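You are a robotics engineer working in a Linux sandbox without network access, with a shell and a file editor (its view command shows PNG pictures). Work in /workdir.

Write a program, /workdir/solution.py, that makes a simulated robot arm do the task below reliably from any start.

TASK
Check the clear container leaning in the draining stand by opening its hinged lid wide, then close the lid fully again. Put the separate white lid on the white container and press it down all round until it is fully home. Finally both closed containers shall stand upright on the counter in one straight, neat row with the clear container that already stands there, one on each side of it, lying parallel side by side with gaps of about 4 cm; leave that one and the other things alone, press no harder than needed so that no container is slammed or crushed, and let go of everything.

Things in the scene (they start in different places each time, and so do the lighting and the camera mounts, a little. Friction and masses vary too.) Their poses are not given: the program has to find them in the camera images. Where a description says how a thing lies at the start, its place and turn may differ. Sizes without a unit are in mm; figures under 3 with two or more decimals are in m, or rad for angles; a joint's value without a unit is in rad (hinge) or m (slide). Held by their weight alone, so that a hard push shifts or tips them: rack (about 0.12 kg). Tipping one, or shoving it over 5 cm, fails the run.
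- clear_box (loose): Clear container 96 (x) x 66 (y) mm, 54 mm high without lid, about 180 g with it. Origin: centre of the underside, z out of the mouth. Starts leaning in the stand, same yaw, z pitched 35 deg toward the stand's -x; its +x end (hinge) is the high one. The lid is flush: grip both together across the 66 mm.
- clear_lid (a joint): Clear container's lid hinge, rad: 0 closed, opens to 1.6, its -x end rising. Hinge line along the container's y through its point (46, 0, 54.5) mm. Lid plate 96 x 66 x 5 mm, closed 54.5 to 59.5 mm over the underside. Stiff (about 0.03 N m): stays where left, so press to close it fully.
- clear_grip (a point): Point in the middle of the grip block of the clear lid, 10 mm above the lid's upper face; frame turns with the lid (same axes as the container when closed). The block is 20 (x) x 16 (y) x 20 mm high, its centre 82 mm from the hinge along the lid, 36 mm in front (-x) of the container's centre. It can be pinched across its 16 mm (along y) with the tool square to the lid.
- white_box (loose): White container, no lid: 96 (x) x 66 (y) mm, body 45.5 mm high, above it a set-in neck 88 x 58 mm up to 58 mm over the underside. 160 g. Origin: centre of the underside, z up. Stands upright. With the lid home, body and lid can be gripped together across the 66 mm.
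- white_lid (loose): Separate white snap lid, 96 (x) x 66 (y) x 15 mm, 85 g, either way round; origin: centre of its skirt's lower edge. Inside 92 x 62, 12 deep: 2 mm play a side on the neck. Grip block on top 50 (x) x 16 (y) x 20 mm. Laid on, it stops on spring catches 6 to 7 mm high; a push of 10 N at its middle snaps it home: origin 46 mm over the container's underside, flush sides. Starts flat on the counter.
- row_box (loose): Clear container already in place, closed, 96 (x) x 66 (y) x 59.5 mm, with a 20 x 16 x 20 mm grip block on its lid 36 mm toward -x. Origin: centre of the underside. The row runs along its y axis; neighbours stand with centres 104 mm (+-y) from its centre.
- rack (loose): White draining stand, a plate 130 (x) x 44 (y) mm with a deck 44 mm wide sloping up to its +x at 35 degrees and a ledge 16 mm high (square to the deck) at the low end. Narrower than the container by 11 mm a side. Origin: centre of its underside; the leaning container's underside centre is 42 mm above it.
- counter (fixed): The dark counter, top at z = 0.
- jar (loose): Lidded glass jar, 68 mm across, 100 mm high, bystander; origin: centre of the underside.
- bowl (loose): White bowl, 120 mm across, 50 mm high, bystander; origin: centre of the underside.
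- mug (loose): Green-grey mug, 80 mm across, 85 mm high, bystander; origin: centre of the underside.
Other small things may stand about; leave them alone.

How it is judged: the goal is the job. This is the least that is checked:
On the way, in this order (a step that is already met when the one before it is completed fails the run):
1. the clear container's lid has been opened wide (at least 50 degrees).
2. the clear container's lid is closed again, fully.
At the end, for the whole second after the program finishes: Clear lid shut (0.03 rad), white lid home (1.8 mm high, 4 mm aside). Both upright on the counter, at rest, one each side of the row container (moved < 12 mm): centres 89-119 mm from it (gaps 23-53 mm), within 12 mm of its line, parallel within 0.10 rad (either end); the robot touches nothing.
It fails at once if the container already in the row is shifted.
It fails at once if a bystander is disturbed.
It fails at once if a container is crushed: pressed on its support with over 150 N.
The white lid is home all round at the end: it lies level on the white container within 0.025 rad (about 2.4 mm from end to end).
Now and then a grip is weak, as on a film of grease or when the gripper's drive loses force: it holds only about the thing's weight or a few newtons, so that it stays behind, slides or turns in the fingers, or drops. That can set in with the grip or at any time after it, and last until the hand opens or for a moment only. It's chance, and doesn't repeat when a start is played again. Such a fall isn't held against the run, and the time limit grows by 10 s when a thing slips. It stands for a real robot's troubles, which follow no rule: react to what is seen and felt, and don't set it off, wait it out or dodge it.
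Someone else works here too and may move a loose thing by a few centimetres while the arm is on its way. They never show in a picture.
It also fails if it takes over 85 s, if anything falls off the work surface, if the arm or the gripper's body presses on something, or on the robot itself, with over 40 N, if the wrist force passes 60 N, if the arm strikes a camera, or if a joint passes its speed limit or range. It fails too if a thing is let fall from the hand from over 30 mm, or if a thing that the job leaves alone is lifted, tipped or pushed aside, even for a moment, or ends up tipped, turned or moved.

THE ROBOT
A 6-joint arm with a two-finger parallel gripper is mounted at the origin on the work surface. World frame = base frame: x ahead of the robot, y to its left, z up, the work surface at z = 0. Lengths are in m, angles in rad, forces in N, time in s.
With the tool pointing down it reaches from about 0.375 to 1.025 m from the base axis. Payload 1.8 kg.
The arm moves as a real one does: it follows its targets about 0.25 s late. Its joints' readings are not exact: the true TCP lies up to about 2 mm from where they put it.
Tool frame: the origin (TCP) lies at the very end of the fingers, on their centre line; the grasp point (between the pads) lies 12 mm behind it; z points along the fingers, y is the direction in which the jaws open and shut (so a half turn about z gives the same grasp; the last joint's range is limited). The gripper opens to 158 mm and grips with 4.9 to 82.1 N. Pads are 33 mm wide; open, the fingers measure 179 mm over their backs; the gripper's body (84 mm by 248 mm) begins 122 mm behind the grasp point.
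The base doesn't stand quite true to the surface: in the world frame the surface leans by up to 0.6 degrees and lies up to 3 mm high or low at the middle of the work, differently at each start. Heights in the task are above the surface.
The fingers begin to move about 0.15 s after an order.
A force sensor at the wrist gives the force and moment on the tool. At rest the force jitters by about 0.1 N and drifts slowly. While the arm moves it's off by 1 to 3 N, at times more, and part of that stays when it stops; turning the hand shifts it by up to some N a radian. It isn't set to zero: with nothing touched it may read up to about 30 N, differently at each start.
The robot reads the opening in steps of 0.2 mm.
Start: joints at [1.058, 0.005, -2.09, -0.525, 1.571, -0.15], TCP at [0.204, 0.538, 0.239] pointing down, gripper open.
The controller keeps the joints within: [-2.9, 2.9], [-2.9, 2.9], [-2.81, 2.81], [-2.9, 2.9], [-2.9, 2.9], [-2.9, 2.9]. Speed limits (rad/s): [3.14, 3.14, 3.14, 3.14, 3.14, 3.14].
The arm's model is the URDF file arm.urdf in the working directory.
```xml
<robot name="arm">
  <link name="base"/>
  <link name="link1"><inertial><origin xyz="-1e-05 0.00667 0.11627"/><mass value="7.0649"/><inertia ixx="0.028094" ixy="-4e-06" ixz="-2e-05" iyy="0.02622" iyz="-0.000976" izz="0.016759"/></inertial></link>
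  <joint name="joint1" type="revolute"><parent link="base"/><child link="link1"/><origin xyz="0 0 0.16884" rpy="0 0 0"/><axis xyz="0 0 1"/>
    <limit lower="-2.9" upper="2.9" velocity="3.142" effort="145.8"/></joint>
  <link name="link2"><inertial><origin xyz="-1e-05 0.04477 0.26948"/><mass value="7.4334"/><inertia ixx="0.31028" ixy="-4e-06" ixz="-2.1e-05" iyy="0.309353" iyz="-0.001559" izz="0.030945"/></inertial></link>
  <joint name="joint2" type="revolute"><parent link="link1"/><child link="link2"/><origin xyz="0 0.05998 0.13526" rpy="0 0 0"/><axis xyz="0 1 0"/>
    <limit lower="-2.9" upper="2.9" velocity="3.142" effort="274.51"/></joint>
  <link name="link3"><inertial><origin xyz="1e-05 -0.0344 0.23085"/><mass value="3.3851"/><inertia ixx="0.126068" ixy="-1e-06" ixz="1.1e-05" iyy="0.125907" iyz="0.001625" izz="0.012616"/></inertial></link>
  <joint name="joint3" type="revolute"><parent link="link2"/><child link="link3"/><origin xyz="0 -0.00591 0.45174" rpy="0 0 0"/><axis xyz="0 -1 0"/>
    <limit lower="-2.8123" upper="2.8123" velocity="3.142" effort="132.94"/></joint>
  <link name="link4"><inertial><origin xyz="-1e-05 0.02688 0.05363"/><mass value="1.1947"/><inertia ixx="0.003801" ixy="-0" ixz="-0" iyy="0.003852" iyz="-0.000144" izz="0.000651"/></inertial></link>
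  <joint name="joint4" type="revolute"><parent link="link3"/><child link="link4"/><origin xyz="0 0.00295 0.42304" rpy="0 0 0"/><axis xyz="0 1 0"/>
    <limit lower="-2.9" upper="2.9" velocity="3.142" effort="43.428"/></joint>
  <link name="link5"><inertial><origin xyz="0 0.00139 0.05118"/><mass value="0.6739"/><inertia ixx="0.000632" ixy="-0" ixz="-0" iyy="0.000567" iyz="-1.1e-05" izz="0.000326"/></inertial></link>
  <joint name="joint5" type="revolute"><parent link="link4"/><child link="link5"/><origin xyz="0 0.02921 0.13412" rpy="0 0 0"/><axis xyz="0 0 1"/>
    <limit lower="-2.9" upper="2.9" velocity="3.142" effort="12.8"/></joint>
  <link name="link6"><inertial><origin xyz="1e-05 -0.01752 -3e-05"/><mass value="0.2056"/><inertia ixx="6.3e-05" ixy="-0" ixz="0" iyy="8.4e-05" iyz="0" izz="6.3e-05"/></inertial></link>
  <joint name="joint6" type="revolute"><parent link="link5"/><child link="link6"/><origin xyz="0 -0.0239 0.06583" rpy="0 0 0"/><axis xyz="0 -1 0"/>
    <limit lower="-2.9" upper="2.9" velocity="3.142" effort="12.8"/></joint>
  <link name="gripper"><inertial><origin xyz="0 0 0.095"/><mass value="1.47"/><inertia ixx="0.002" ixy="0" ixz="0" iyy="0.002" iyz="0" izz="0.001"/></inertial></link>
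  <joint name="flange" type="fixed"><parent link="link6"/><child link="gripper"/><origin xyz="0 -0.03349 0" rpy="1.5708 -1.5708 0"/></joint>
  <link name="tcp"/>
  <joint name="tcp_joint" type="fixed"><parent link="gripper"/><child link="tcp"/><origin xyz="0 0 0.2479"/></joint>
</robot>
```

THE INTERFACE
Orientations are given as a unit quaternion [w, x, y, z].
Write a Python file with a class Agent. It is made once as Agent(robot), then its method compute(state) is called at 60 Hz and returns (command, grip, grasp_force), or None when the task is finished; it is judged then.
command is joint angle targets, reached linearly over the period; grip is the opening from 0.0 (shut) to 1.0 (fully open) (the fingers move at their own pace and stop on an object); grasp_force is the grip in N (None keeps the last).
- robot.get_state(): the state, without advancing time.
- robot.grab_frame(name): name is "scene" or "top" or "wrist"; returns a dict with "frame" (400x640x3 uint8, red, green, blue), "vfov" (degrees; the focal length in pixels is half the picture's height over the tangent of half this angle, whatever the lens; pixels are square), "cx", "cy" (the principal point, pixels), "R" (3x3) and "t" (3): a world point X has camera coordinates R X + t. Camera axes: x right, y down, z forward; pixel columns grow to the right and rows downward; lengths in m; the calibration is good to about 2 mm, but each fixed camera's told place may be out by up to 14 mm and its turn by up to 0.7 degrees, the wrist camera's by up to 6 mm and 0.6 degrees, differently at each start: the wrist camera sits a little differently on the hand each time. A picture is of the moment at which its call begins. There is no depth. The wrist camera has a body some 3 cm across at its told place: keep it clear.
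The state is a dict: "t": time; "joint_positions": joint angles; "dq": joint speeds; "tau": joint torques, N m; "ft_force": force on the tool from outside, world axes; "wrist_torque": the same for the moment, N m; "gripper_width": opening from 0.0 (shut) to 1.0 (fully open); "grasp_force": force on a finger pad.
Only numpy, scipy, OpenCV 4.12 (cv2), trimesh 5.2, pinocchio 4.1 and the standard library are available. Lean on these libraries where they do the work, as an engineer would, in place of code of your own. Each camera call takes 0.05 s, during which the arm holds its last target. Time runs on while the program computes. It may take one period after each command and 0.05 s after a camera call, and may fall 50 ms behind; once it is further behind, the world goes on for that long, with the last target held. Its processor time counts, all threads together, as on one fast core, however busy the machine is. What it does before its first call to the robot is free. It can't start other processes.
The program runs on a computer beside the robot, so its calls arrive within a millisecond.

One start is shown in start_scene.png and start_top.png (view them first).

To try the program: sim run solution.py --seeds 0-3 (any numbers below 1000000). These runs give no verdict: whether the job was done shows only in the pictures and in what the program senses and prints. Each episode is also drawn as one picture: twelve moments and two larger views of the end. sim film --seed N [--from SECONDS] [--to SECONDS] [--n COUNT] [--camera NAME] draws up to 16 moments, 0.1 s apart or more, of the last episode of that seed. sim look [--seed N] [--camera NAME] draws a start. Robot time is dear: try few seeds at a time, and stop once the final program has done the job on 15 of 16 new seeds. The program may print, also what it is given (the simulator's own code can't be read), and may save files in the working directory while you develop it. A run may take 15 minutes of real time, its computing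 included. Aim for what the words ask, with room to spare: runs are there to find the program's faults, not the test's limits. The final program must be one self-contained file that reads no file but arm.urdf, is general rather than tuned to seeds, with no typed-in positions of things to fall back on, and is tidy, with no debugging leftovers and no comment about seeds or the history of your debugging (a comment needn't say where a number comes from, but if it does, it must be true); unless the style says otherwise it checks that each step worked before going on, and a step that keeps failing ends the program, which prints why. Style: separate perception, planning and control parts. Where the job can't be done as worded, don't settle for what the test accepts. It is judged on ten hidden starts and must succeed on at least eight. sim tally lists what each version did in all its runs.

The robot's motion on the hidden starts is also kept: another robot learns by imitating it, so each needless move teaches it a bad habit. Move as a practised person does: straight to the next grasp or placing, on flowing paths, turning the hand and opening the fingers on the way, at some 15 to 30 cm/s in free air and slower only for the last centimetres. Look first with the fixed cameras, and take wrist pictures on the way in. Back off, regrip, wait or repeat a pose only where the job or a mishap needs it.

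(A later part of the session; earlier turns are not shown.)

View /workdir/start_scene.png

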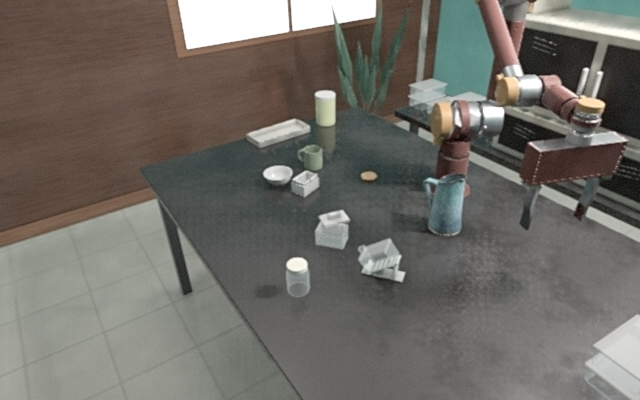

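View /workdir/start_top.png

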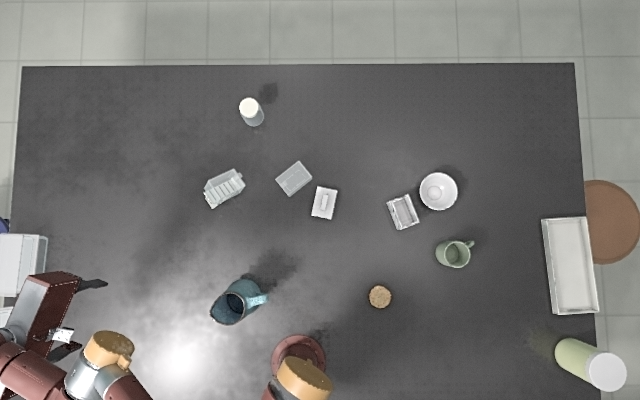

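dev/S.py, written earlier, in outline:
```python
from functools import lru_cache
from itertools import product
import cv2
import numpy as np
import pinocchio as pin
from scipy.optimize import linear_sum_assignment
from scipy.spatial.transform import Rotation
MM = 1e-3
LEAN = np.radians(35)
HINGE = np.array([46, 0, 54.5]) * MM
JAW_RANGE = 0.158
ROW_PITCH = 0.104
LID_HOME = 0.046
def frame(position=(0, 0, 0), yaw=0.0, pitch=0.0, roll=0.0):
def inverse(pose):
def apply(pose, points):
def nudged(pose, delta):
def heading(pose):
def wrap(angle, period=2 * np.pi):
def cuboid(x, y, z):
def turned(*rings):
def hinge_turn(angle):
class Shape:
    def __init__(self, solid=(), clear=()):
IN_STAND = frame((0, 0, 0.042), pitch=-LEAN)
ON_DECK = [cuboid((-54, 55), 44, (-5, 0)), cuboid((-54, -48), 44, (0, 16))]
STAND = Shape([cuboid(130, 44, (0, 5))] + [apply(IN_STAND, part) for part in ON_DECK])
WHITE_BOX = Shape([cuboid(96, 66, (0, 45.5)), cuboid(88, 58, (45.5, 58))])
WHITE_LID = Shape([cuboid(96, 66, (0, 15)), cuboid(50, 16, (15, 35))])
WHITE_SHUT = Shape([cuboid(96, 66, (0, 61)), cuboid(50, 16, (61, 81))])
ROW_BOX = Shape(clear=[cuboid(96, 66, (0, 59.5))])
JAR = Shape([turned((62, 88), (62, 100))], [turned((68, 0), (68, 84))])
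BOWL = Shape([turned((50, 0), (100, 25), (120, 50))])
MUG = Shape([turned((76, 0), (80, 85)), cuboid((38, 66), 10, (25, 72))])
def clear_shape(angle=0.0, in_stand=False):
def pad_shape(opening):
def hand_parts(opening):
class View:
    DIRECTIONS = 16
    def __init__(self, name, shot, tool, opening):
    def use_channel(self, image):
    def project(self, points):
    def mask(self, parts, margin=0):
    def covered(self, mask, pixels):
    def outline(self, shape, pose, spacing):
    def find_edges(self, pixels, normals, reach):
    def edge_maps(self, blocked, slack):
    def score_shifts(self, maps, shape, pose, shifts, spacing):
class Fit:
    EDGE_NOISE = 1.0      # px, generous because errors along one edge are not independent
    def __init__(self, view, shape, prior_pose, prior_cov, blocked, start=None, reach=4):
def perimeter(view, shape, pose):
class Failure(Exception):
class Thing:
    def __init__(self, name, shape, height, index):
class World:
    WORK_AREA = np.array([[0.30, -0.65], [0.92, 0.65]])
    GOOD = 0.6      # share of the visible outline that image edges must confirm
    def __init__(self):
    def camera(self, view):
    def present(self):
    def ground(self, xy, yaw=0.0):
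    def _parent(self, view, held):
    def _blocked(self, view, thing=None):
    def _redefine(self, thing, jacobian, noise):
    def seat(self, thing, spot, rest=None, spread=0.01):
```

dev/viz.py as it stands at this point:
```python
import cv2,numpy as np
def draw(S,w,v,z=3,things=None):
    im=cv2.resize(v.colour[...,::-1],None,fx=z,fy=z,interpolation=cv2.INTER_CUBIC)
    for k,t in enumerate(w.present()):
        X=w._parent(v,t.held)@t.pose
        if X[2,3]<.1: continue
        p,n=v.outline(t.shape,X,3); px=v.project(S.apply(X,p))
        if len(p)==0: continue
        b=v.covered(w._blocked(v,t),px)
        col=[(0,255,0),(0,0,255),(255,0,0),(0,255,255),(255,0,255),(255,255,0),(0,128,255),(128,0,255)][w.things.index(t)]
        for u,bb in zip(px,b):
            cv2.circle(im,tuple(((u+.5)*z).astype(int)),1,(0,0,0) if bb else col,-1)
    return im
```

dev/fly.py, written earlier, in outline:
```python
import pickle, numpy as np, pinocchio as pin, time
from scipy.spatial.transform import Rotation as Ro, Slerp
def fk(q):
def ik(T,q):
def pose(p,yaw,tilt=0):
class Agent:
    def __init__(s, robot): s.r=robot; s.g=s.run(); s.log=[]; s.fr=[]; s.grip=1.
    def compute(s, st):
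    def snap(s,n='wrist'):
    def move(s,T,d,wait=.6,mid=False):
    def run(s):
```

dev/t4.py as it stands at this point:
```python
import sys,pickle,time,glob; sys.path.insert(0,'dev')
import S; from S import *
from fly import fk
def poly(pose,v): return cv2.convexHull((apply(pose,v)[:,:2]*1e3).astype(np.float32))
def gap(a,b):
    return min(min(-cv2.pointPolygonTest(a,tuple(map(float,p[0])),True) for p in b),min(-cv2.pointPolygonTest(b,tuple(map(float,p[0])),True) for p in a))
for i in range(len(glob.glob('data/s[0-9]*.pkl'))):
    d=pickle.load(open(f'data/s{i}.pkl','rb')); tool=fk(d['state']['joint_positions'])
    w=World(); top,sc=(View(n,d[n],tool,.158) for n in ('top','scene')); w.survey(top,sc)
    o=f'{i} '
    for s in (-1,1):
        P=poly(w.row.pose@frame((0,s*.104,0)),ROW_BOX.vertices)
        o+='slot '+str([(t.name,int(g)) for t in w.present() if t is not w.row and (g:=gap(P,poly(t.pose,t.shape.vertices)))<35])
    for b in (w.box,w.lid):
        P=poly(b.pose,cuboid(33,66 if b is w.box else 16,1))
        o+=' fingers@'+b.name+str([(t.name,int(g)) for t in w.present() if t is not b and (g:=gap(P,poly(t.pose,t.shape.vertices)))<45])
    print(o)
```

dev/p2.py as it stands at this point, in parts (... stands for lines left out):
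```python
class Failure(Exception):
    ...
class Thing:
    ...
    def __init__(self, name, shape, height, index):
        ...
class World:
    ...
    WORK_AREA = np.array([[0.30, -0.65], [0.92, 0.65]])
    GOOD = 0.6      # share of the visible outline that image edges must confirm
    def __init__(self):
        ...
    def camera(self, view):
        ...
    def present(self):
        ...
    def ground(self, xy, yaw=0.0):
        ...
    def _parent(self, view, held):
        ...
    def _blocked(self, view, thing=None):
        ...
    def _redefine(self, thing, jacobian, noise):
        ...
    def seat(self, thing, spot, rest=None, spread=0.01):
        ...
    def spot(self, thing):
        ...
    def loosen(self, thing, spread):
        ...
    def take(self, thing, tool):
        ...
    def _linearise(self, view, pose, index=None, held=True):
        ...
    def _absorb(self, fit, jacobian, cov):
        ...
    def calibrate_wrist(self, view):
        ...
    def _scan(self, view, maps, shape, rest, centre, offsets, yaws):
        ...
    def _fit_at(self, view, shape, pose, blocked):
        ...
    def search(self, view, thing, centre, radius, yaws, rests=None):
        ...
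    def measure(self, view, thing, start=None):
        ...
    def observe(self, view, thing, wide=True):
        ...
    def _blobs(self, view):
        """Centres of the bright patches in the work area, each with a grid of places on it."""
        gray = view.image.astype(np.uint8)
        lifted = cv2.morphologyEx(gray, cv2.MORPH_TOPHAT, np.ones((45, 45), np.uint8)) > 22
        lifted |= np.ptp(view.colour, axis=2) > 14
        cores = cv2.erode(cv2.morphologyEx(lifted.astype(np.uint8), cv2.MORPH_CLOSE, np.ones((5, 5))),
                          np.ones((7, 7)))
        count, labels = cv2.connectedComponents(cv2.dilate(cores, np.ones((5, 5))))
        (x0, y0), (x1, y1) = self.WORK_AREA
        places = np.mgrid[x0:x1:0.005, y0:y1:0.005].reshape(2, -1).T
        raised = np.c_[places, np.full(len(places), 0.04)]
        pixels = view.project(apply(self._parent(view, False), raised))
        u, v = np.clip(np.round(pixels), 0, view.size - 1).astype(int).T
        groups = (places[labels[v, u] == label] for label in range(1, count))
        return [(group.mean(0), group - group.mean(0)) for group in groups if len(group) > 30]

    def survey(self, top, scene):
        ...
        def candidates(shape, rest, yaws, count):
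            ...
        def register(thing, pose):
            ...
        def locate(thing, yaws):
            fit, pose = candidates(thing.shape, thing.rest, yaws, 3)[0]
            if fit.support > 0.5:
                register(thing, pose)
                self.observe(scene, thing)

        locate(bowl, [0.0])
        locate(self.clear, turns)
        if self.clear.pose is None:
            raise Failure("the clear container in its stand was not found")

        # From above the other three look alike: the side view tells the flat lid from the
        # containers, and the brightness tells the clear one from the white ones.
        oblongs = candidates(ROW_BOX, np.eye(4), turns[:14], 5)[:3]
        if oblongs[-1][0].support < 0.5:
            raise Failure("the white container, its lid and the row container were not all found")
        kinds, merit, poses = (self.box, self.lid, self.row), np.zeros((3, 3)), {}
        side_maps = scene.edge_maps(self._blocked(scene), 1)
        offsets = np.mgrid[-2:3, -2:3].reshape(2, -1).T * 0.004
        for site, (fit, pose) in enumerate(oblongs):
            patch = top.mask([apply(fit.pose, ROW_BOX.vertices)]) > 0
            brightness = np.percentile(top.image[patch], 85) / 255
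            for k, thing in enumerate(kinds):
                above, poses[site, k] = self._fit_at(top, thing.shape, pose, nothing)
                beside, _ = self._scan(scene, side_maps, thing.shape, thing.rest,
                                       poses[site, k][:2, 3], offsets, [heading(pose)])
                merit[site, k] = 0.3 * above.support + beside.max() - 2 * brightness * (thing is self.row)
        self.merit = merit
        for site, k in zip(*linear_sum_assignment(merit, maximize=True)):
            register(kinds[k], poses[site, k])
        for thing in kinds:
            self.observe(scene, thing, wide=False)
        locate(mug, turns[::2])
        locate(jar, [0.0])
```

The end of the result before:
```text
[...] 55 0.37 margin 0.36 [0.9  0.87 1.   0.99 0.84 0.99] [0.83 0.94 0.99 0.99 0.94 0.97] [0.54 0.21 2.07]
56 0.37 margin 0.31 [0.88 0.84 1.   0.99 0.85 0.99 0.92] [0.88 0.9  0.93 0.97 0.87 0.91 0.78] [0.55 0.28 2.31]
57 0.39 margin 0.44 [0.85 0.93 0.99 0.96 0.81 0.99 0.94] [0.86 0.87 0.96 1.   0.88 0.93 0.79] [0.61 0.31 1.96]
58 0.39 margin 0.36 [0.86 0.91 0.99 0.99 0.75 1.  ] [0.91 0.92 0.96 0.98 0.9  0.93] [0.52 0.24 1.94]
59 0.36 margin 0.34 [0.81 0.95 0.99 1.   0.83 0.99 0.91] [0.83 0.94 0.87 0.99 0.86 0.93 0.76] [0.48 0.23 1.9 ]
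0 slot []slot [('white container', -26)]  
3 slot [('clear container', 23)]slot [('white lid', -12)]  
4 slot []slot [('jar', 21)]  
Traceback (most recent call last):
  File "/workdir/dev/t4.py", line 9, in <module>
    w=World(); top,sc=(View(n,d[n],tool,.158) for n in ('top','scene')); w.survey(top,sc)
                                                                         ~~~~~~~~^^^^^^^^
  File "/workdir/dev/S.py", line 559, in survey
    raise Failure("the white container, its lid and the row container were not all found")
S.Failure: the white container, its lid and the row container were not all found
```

```bash
cd /workdir; cat > dev/t5.py <<'E'
import sys,pickle,time,glob; sys.path.insert(0,'dev')
import S; from S import *; from viz import draw
from fly import fk
ims=[]
for i in (5,39,34,44,55,58):
    d=pickle.load(open(f'data/s{i}.pkl','rb')); tool=fk(d['state']['joint_positions'])
    w=World(); top,sc=(View(n,d[n],tool,.158) for n in ('top','scene'))
    try: w.survey(top,sc)
    except Failure: pass
    im=draw(S,w,top,2)
    for c,o in w._blobs(top):
        for u in top.project(apply(w._parent(top,False),np.c_[c+o,np.full(len(o),.04)])): im[int(u[1]*2),int(u[0]*2)]=(0,0,255)
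    ims.append(np.vstack([im[150:600,280:1000],draw(S,w,sc,2)[280:660,320:1040]]))
cv2.imwrite('pics/m.png',np.vstack([np.hstack(ims[:3]),np.hstack(ims[3:])]))
E
python3 dev/t5.py
```

View /workdir/pics/m.png

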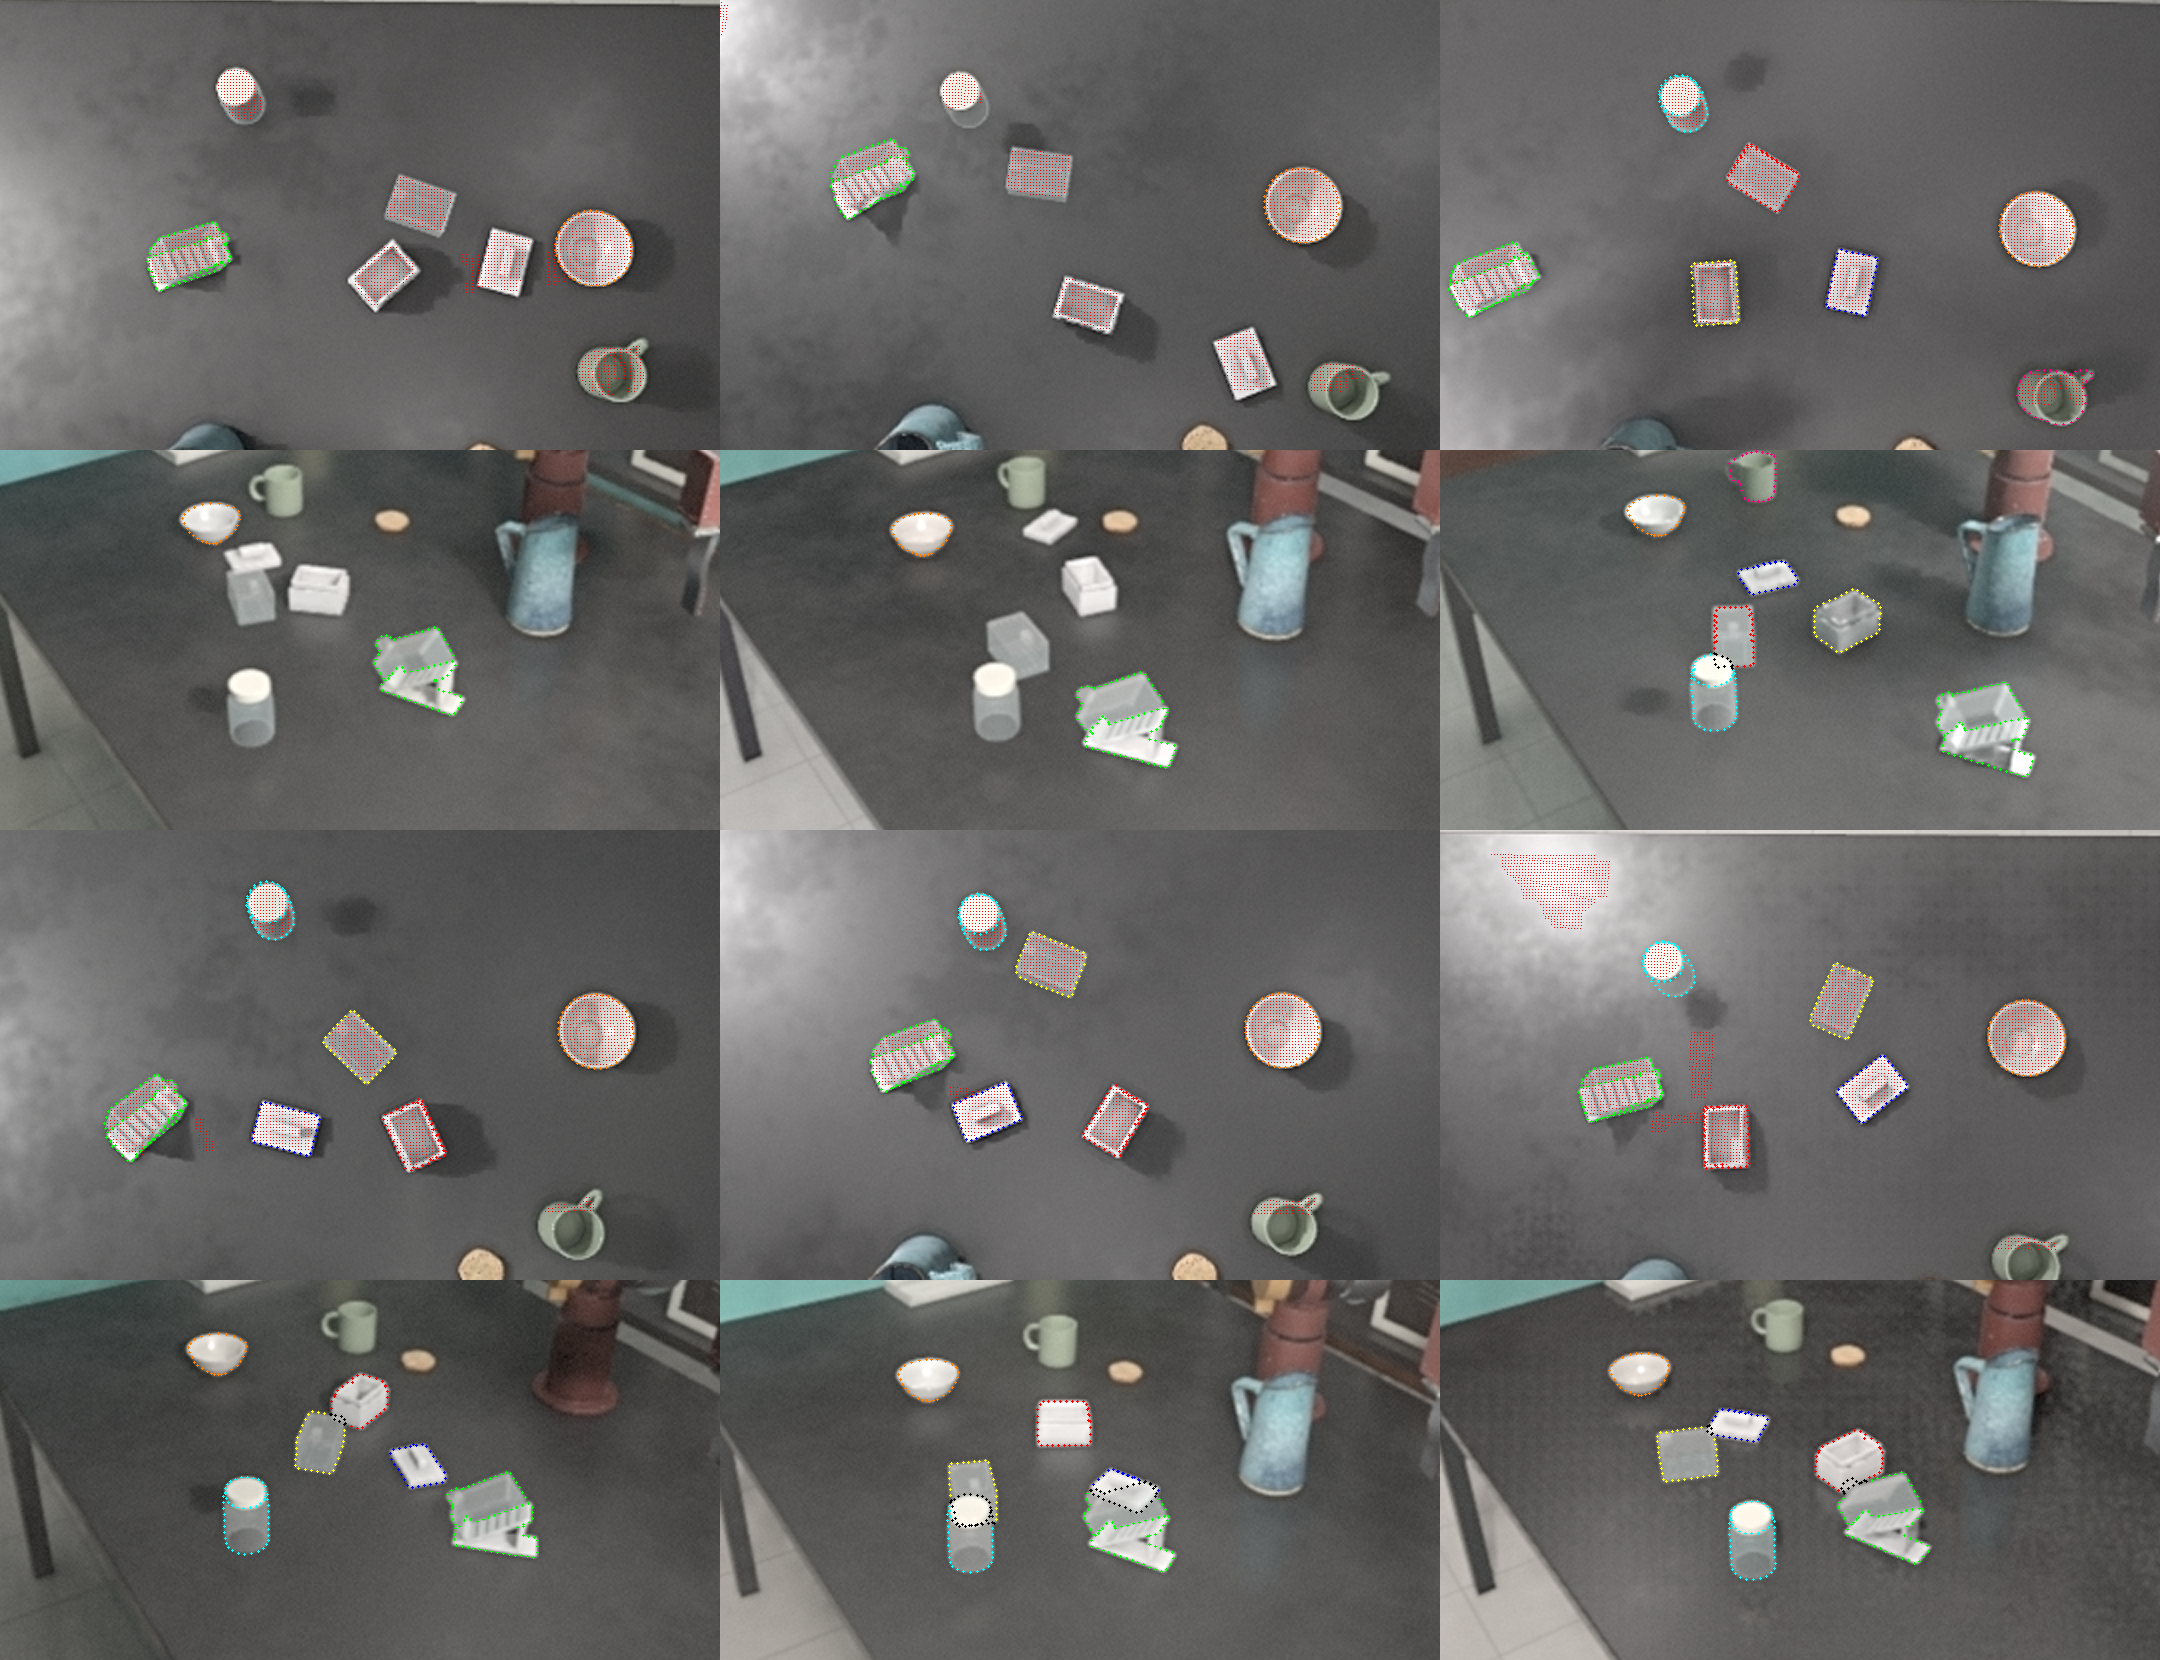

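```bash
cd /workdir; python3 - <<'E'
s=open('dev/p2.py').read()
s=s.replace('''        lifted |= np.ptp(view.colour, axis=2) > 14
''','''        red, green, blue = cv2.split(cv2.blur(view.colour, (5, 5)).astype(np.float32))
        lifted |= green > 1.05 * (red + blue) / 2 + 1
''').replace("Centres of the bright patches","Centres of the bright or green patches")
s=s.replace('''        oblongs = candidates(ROW_BOX, np.eye(4), turns[:14], 5)[:3]
        if oblongs[-1][0].support < 0.5:
''','''        guesses = [guess for shape in (ROW_BOX, WHITE_LID)
                   for guess in candidates(shape, np.eye(4), turns[:14], 4)]
        oblongs = []
        for fit, pose in sorted(guesses, key=lambda guess: -guess[0].support):
            if fit.support > 0.5 and all(np.linalg.norm((pose - other)[:2, 3]) > 0.05 for other in oblongs):
                oblongs.append(pose)
        if len(oblongs) < 3:
''').replace('''        for site, (fit, pose) in enumerate(oblongs):
            patch = top.mask([apply(fit.pose, ROW_BOX.vertices)]) > 0
            brightness = np.percentile(top.image[patch], 85) / 255
''','''        self.feat={}
        for site, pose in enumerate(oblongs[:3]):
            patch = top.mask([apply(self._parent(top, False) @ pose, ROW_BOX.vertices)]) > 0
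            brightness = np.percentile(top.image[patch], 85) / 255
''').replace('''                merit[site, k] =''','''                m=top.mask([apply(above.pose, thing.shape.vertices)]); inn=cv2.erode(m,np.ones((11,11)))>0; ring=(cv2.erode(m,np.ones((3,3)))>0)&~inn
                self.feat[site,k]=(np.percentile(top.image[ring],85),np.median(top.image[inn]),np.percentile(top.image[inn],15),*(top.colour[m>0].mean(0)/top.colour[m>0].mean())[[0]]*100,above.support*100,beside.max()*100)
                merit[site, k] =''').replace("            register(kinds[k], poses[site, k])","            register(kinds[k], poses[site, k]); kinds[k].feat=self.feat[site,k]")
open('dev/p2.py','w').write(s)
E
cat dev/p1.py dev/p2.py > dev/S.py; cat > dev/t6.py <<'E'
import sys,pickle,time,glob; sys.path.insert(0,'dev')
import S; from S import *; from viz import draw
from fly import fk
for i in range(60):
    d=pickle.load(open(f'data/s{i}.pkl','rb')); tool=fk(d['state']['joint_positions'])
    w=World(); top,sc=(View(n,d[n],tool,.158) for n in ('top','scene')); w.survey(top,sc)
    print(i,len(w.present()),*[np.round(t.feat).astype(int) for t in (w.box,w.lid,w.row)])
E
python3 dev/t6.py;python3 dev/t4.py | sed 's/fingers@white [a-z]*\[\]//g' | grep "("
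```

```text
0 7 [225 180 173 101  86  93] [250 233 164 101  99  96] [186 181 179  99  99  78]
1 7 [234 179 161 101  95  95] [248 229 197 100  98  98] [184 168 167  99  99  93]
2 7 [225 176 161 100  90  95] [252 230 184 100  99  92] [180 172 171  99  99  90]
3 7 [215 173 166 101  84  80] [238 216 181 100  98  98] [171 162 161  99 100  96]
4 7 [227 168 152 101  89  94] [246 230 158 100  97  98] [171 167 165  99  99  75]
5 7 [213 176 167 101  90  96] [233 214 194 101  99  95] [166 155 154  99  99  77]
6 7 [204 179 166 101  93  81] [233 211 196 100  99  98] [184 166 165  99  99  94]
7 7 [218 173 160 100  83  98] [238 220 209 100  99  97] [176 164 163  99  99  82]
8 7 [222 179 171 101  86  97] [240 224 211 101  98  98] [180 170 169  99  98  95]
9 7 [220 181 170 102  95  95] [250 233 161 101  99  98] [174 167 165 100 100  95]
10 7 [220 173 166 101  88  97] [241 218 200 101  99  98] [173 161 160 100 100  96]
11 7 [226 176 162 101  85  87] [238 221 206 101 100  93] [175 166 165  99  99  95]
12 7 [208 158 147 100  90  94] [241 221 170 100  99  98] [166 157 155  99  98  74]
13 7 [233 176 165 100  89  96] [250 232 185 100  98  98] [179 174 173  99  99  95]
14 7 [225 173 157 101  74  92] [240 225 205 101  99  98] [176 170 169  99  99  95]
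15 7 [232 168 154 101  85  98] [237 217 183 100  97  98] [176 171 170  99  98  78]
16 7 [215 168 154 100  90  95] [239 226 198 101  96  99] [173 167 164  99  98  90]
17 7 [227 170 151 100  89  92] [218 196 179 100  99  94] [172 156 155  99  97  96]
18 7 [221 178 167 100  84  97] [239 221 209 100 100  97] [174 168 166  99  98  95]
19 7 [230 176 165 100  89  98] [242 222 209 100 100  91] [174 164 162  99  98  81]
20 7 [213 178 167 101  86  77] [245 222 204 100  98  98] [191 173 172  99  98  89]
21 7 [226 185 167 101  92  96] [247 228 194 101  96  96] [177 168 167  99  95  87]
22 7 [230 187 176 101  88  97] [250 233 185 100  98  97] [175 164 163  99  98  93]
23 7 [215 164 150 100  94  95] [245 224 187 100  96  99] [173 163 162  99  99  96]
24 7 [226 178 161 101  94  93] [245 226 214 101  99  98] [174 162 161  99  99  97]
25 7 [225 175 165 101  92  98] [242 227 183 100  98  95] [179 170 169  99  97  78]
26 7 [221 175 158 100  87  96] [236 220 205 100 100  96] [176 171 170  99  99  96]
27 7 [224 170 156 100  84  96] [241 219 191 100  98  98] [178 166 165  99  99  92]
28 7 [223 174 160 100  91  94] [241 220 188 100  97  97] [181 165 164  99  98  92]
29 7 [214 173 160 101  94  96] [241 224 159 101 100  98] [168 162 161 100  98  96]
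30 7 [217 175 167 101  81  97] [239 219 203 101 100  94] [172 159 158  99  99  96]
31 7 [217 168 161 101  94  90] [236 216 203 101  98  81] [173 166 164  99  97  85]
32 7 [225 180 168 100  81  97] [242 223 203 100  98  93] [174 164 163  99  99  89]
33 7 [235 180 162 101  92  98] [241 224 212 101  99  95] [176 167 166 100  99  95]
34 7 [184 168 167  99  90  82] [221 203 185 101 100  97] [183 159 142 101  88  92]
35 7 [221 176 167 100  83  96] [234 217 204 100  99  98] [175 170 168  99  99  95]
36 7 [220 176 162 100  93  96] [247 227 186 100  96  99] [172 162 161  99 100  91]
37 7 [198 171 159 101  92  89] [219 193 177 101  99  89] [181 166 165  99  97  88]
38 7 [237 194 181 101  82  83] [250 231 217 101  98  86] [187 178 177 100  99  79]
39 7 [209 161 152 101  85  97] [225 207 192 100 100  97] [166 161 159  99  99  85]
40 7 [202 177 168 101  92  93] [229 208 187 101  99  96] [187 174 173 100 100  95]
41 7 [222 182 169 102  93  98] [243 225 174 101  99  97] [175 168 167 100  99  82]
42 7 [222 178 165 100  86  90] [239 222 207 100  97  95] [175 162 161  99  99  66]
43 7 [214 165 157 101  79  97] [236 218 189 100  99  99] [171 162 161  99  99  95]
44 6 [211 160 150 100  86  94] [240 218 205 100  99  97] [167 155 154  98 100  86]
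45 7 [202 177 160 101  91  91] [248 227 212 101  99  98] [185 166 164  99  99  95]
46 7 [224 179 167 101  93  95] [242 222 184 101  97  98] [180 163 162 100  99  92]
47 7 [229 180 171 101  91  97] [250 227 185 101  97  98] [178 170 169  99  99  85]
48 7 [223 164 157 100  93  91] [236 214 197 100  99  94] [176 159 158  99  99  83]
49 7 [195 170 154 100  93  97] [234 212 173 100  99  98] [187 168 167  99  99  97]
50 7 [208 171 159 101  85  97] [225 208 194 101  99  98] [165 156 155  99  99  95]
51 7 [213 165 155 101  95  96] [243 226 186 100  99  98] [163 156 154  99  99  96]
52 7 [221 185 175 101  83  96] [242 224 200 101  99  96] [180 170 169  99  98  94]
53 7 [228 182 167 101  93  95] [252 238 193 101  97  99] [180 171 170 100  99  84]
54 7 [221 174 166 101  90  97] [229 211 197 101  99  98] [169 160 159 100  98  93]
55 6 [223 184 174 101  86  98] [247 226 163 101  99  67] [174 166 165  99  99  90]
56 7 [218 181 169 101  81  97] [243 223 209 101  98  98] [174 164 162 100  99  93]
57 7 [219 158 146 101  94  93] [237 220 171 101  99  98] [162 152 152  99  96  96]
58 6 [216 164 149 101  89  87] [237 220 181 101  99  97] [169 163 162  99  99  89]
59 7 [216 171 161 101  94  95] [243 223 204 100  98  93] [175 157 155  99 100  95]
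0 slot []slot [('white container', -26)]  
3 slot [('clear container', 23)]slot [('white lid', -12)]  
4 slot []slot [('jar', 21)]  
5 slot []slot [('white container', -14)]  
6 slot []slot [('white container', 5)]  
7 slot []slot [('white container', 23)]  
8 slot [('jar', 27)]slot [('white container', 15)]  
10 slot []slot [('white container', -20)]  
11 slot []slot [('white container', -31)]  
12 slot []slot [('white container', -10)]  
13 slot [('jar', 31)]slot []  
15 slot []slot [('jar', 4)]  
16 slot []slot [('white lid', 15)]  
17 slot []slot [('bowl', 18)]  
19 slot [('white lid', -11)]slot []  
20 slot [('jar', 14)]slot []  
21 slot [('white lid', 34)]slot []  
22 slot []slot [('white container', -25), ('white lid', 6)]  
23 slot []slot [('white lid', 17)]  
25 slot []slot [('white lid', -6)]  
28 slot []slot [('white lid', -24)]  
30 slot []slot [('white lid', 19)]  
31 slot [('clear container', 25)]slot [('white container', 24)]  
35 slot [('jar', 32)]slot []  
36 slot [('jar', 32)]slot []  
37 slot []slot [('white lid', 2)]  
38 slot []slot [('clear container', 20)]  
39 slot []slot [('white container', 25)]  
40 slot []slot [('white lid', 30)]  
41 slot []slot [('white lid', 24)]  
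42 slot [('white container', 20)]slot [('white lid', -18)] fingers@white container[('row container', 30)] 
43 slot []slot [('white lid', 31)]  
44 slot []slot [('white lid', -14)]  
45 slot [('white container', 25)]slot [('white lid', 21)]  
46 slot [('bowl', 10)]slot [('white lid', -32)]  
47 slot [('jar', -13)]slot [('white lid', -27)]  
49 slot []slot [('white lid', -31)] fingers@white container[('mug', 39)] 
53 slot [('jar', -30)]slot [('white container', 19)]  
54 slot []slot [('white container', 3)]  
56 slot []slot [('white container', 1)]  
57 slot []slot [('white lid', -26)]  
58 slot []slot [('white lid', 1)]
```

```bash
cd /workdir; python3 - <<'E'
s=open('dev/p2.py').read()
a=s.index("        kinds, merit, poses"); b=s.index("        locate(mug")
s=s[:a]+'''        side_maps = scene.edge_maps(self._blocked(scene), 1)
        offsets = np.mgrid[-2:3, -2:3].reshape(2, -1).T * 0.004
        flatness, rim_contrast = [], []
        for pose in oblongs[:3]:
            low, tall = (self._scan(scene, side_maps, shape, np.eye(4), pose[:2, 3], offsets,
                                    [heading(pose)])[0].max() for shape in (WHITE_LID, WHITE_BOX))
            patch = top.mask([apply(self._parent(top, False) @ pose, WHITE_LID.vertices)])
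            inner = cv2.erode(patch, np.ones((11, 11))) > 0
            rim = (patch > 0) & ~inner
            flatness.append(low - tall + np.median(top.image[inner]) / 100)
            rim_contrast.append(np.percentile(top.image[rim], 90) - np.percentile(top.image[inner], 15))
        lid = int(np.argmax(flatness))
        row, box = sorted({0, 1, 2} - {lid}, key=rim_contrast.__getitem__)
        self.merit=(np.sort(flatness)[-1]-np.sort(flatness)[-2],rim_contrast[box],rim_contrast[row])
        for thing, site in ((self.box, box), (self.lid, lid), (self.row, row)):
            register(thing, self._fit_at(top, thing.shape, oblongs[site], nothing)[1])
        for thing in (self.box, self.lid, self.row):
            self.observe(scene, thing, wide=False)
'''+s[b:]
s=s.replace('''the side view tells the flat lid from the
        # containers, and the brightness tells the clear one from the white ones.''','''the lid is the one that is flat and bright
        # in the middle, and the white container the one with a rim about a darker hollow.''')
s=s.replace("green > 1.05 * (red + blue) / 2 + 1","green > 1.04 * (red + blue) / 2 + 1")
open('dev/p2.py','w').write(s)
E
sed -i '/linear_sum/d' dev/p1.py; cat dev/p1.py dev/p2.py > dev/S.py; sed -i 's/print(i,len.*/print(i,len(w.present()),np.round(w.merit,2),end=" | ")/' dev/t6.py; python3 dev/t6.py; sed -i 's/(5,39,34,44,55,58)/(47,53,15,46,55,58)/; s/for c,o in w._blobs(top):/for s in (-1,1):/; s/for u in top.project.*/cv2.polylines(im,[(2*top.project(apply(w._parent(top,False)@w.row.pose@frame((0,s*.104,0)),cuboid(96,66,0)[[0,2,6,4]]))).astype(np.int32)],True,(0,0,255))/' dev/t5.py; python3 dev/t5.py
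```

View /workdir/pics/m.png

```text
0 7 [ 1.33 51.5   8.06] | 1 7 [ 1.29 59.73 17.05] | 2 7 [ 1.39 60.17 10.32] | 3 7 [ 1.26 52.73 10.29] | 4 7 [ 1.37 65.26  6.71] | 5 7 [ 1.11 44.25 12.92] | 6 7 [ 1.1  27.98 17.79] | 7 7 [ 1.18 59.8  12.99] | 8 7 [ 1.13 50.46 13.9 ] | 9 7 [ 1.33 48.7   9.67] | 10 7 [ 1.37 55.97 12.33] | 11 7 [ 1.31 63.72 13.22] | 12 7 [ 1.26 61.24 11.53] | 13 7 [ 1.39 66.08  7.49] | 14 7 [ 1.37 70.11  8.89] | 15 7 [ 1.3  78.04  7.56] | 16 7 [ 1.34 51.09 10.79] | 17 7 [ 0.96 75.11 15.56] | 18 7 [ 1.15 53.38  9.99] | 19 7 [ 1.18 63.99 11.94] | 20 7 [ 1.42 48.26 17.93] | 21 7 [ 1.33 45.79  9.87] | 22 7 [ 1.1  52.92 11.74] | 23 7 [ 1.23 53.36 11.17] | 24 7 [ 1.42 63.35 12.62] | 25 7 [ 1.18 52.39 11.92] | 26 7 [ 1.04 60.74  8.39] | 27 7 [ 1.36 67.91 13.69] | 28 7 [ 1.14 59.27 15.6 ] | 29 7 [ 1.18 52.82  8.29] | 30 7 [ 1.08 51.27 12.9 ] | 31 7 [ 1.22 54.71  9.72] | 32 7 [ 1.07 56.9  12.09] | 33 7 [ 1.11 65.73 10.71] | 34 7 [ 0.97 39.16 16.52] | 35 7 [ 1.25 54.71  8.05] | 36 7 [ 1.31 59.58 10.6 ] | 37 7 [ 0.92 31.32 15.23] | 38 7 [ 1.01 54.89  9.5 ] | 39 7 [ 1.39 59.34  7.73] | 40 7 [ 1.04 33.7  15.  ] | 41 7 [ 1.09 50.04  8.72] | 42 7 [ 1.32 56.56 12.77] | 43 7 [ 1.33 56.33 11.52] | 44 6 [ 1.2  61.74 12.57] | 45 7 [ 1.33 36.14 19.9 ] | 46 7 [ 1.28 47.15 18.29] | 47 7 [ 1.26 60.07 11.17] | 48 7 [ 1.33 66.27 17.26] | 49 7 [ 1.01 23.97 20.53] | 50 7 [ 1.19 48.79 10.66] | 51 7 [ 1.21 59.01  9.36] | 52 7 [ 1.09 45.71 12.96] | 53 7 [ 1.27 62.45 10.86] | 54 7 [ 1.19 56.74 11.69] | 55 6 [ 1.09 48.78  9.88] | 56 7 [ 1.23 47.53 13.51] | 57 7 [ 1.14 68.34 11.4 ] | 58 6 [ 1.34 59.86  7.64] | 59 7 [ 1.42 54.06 18.5 ] |
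```

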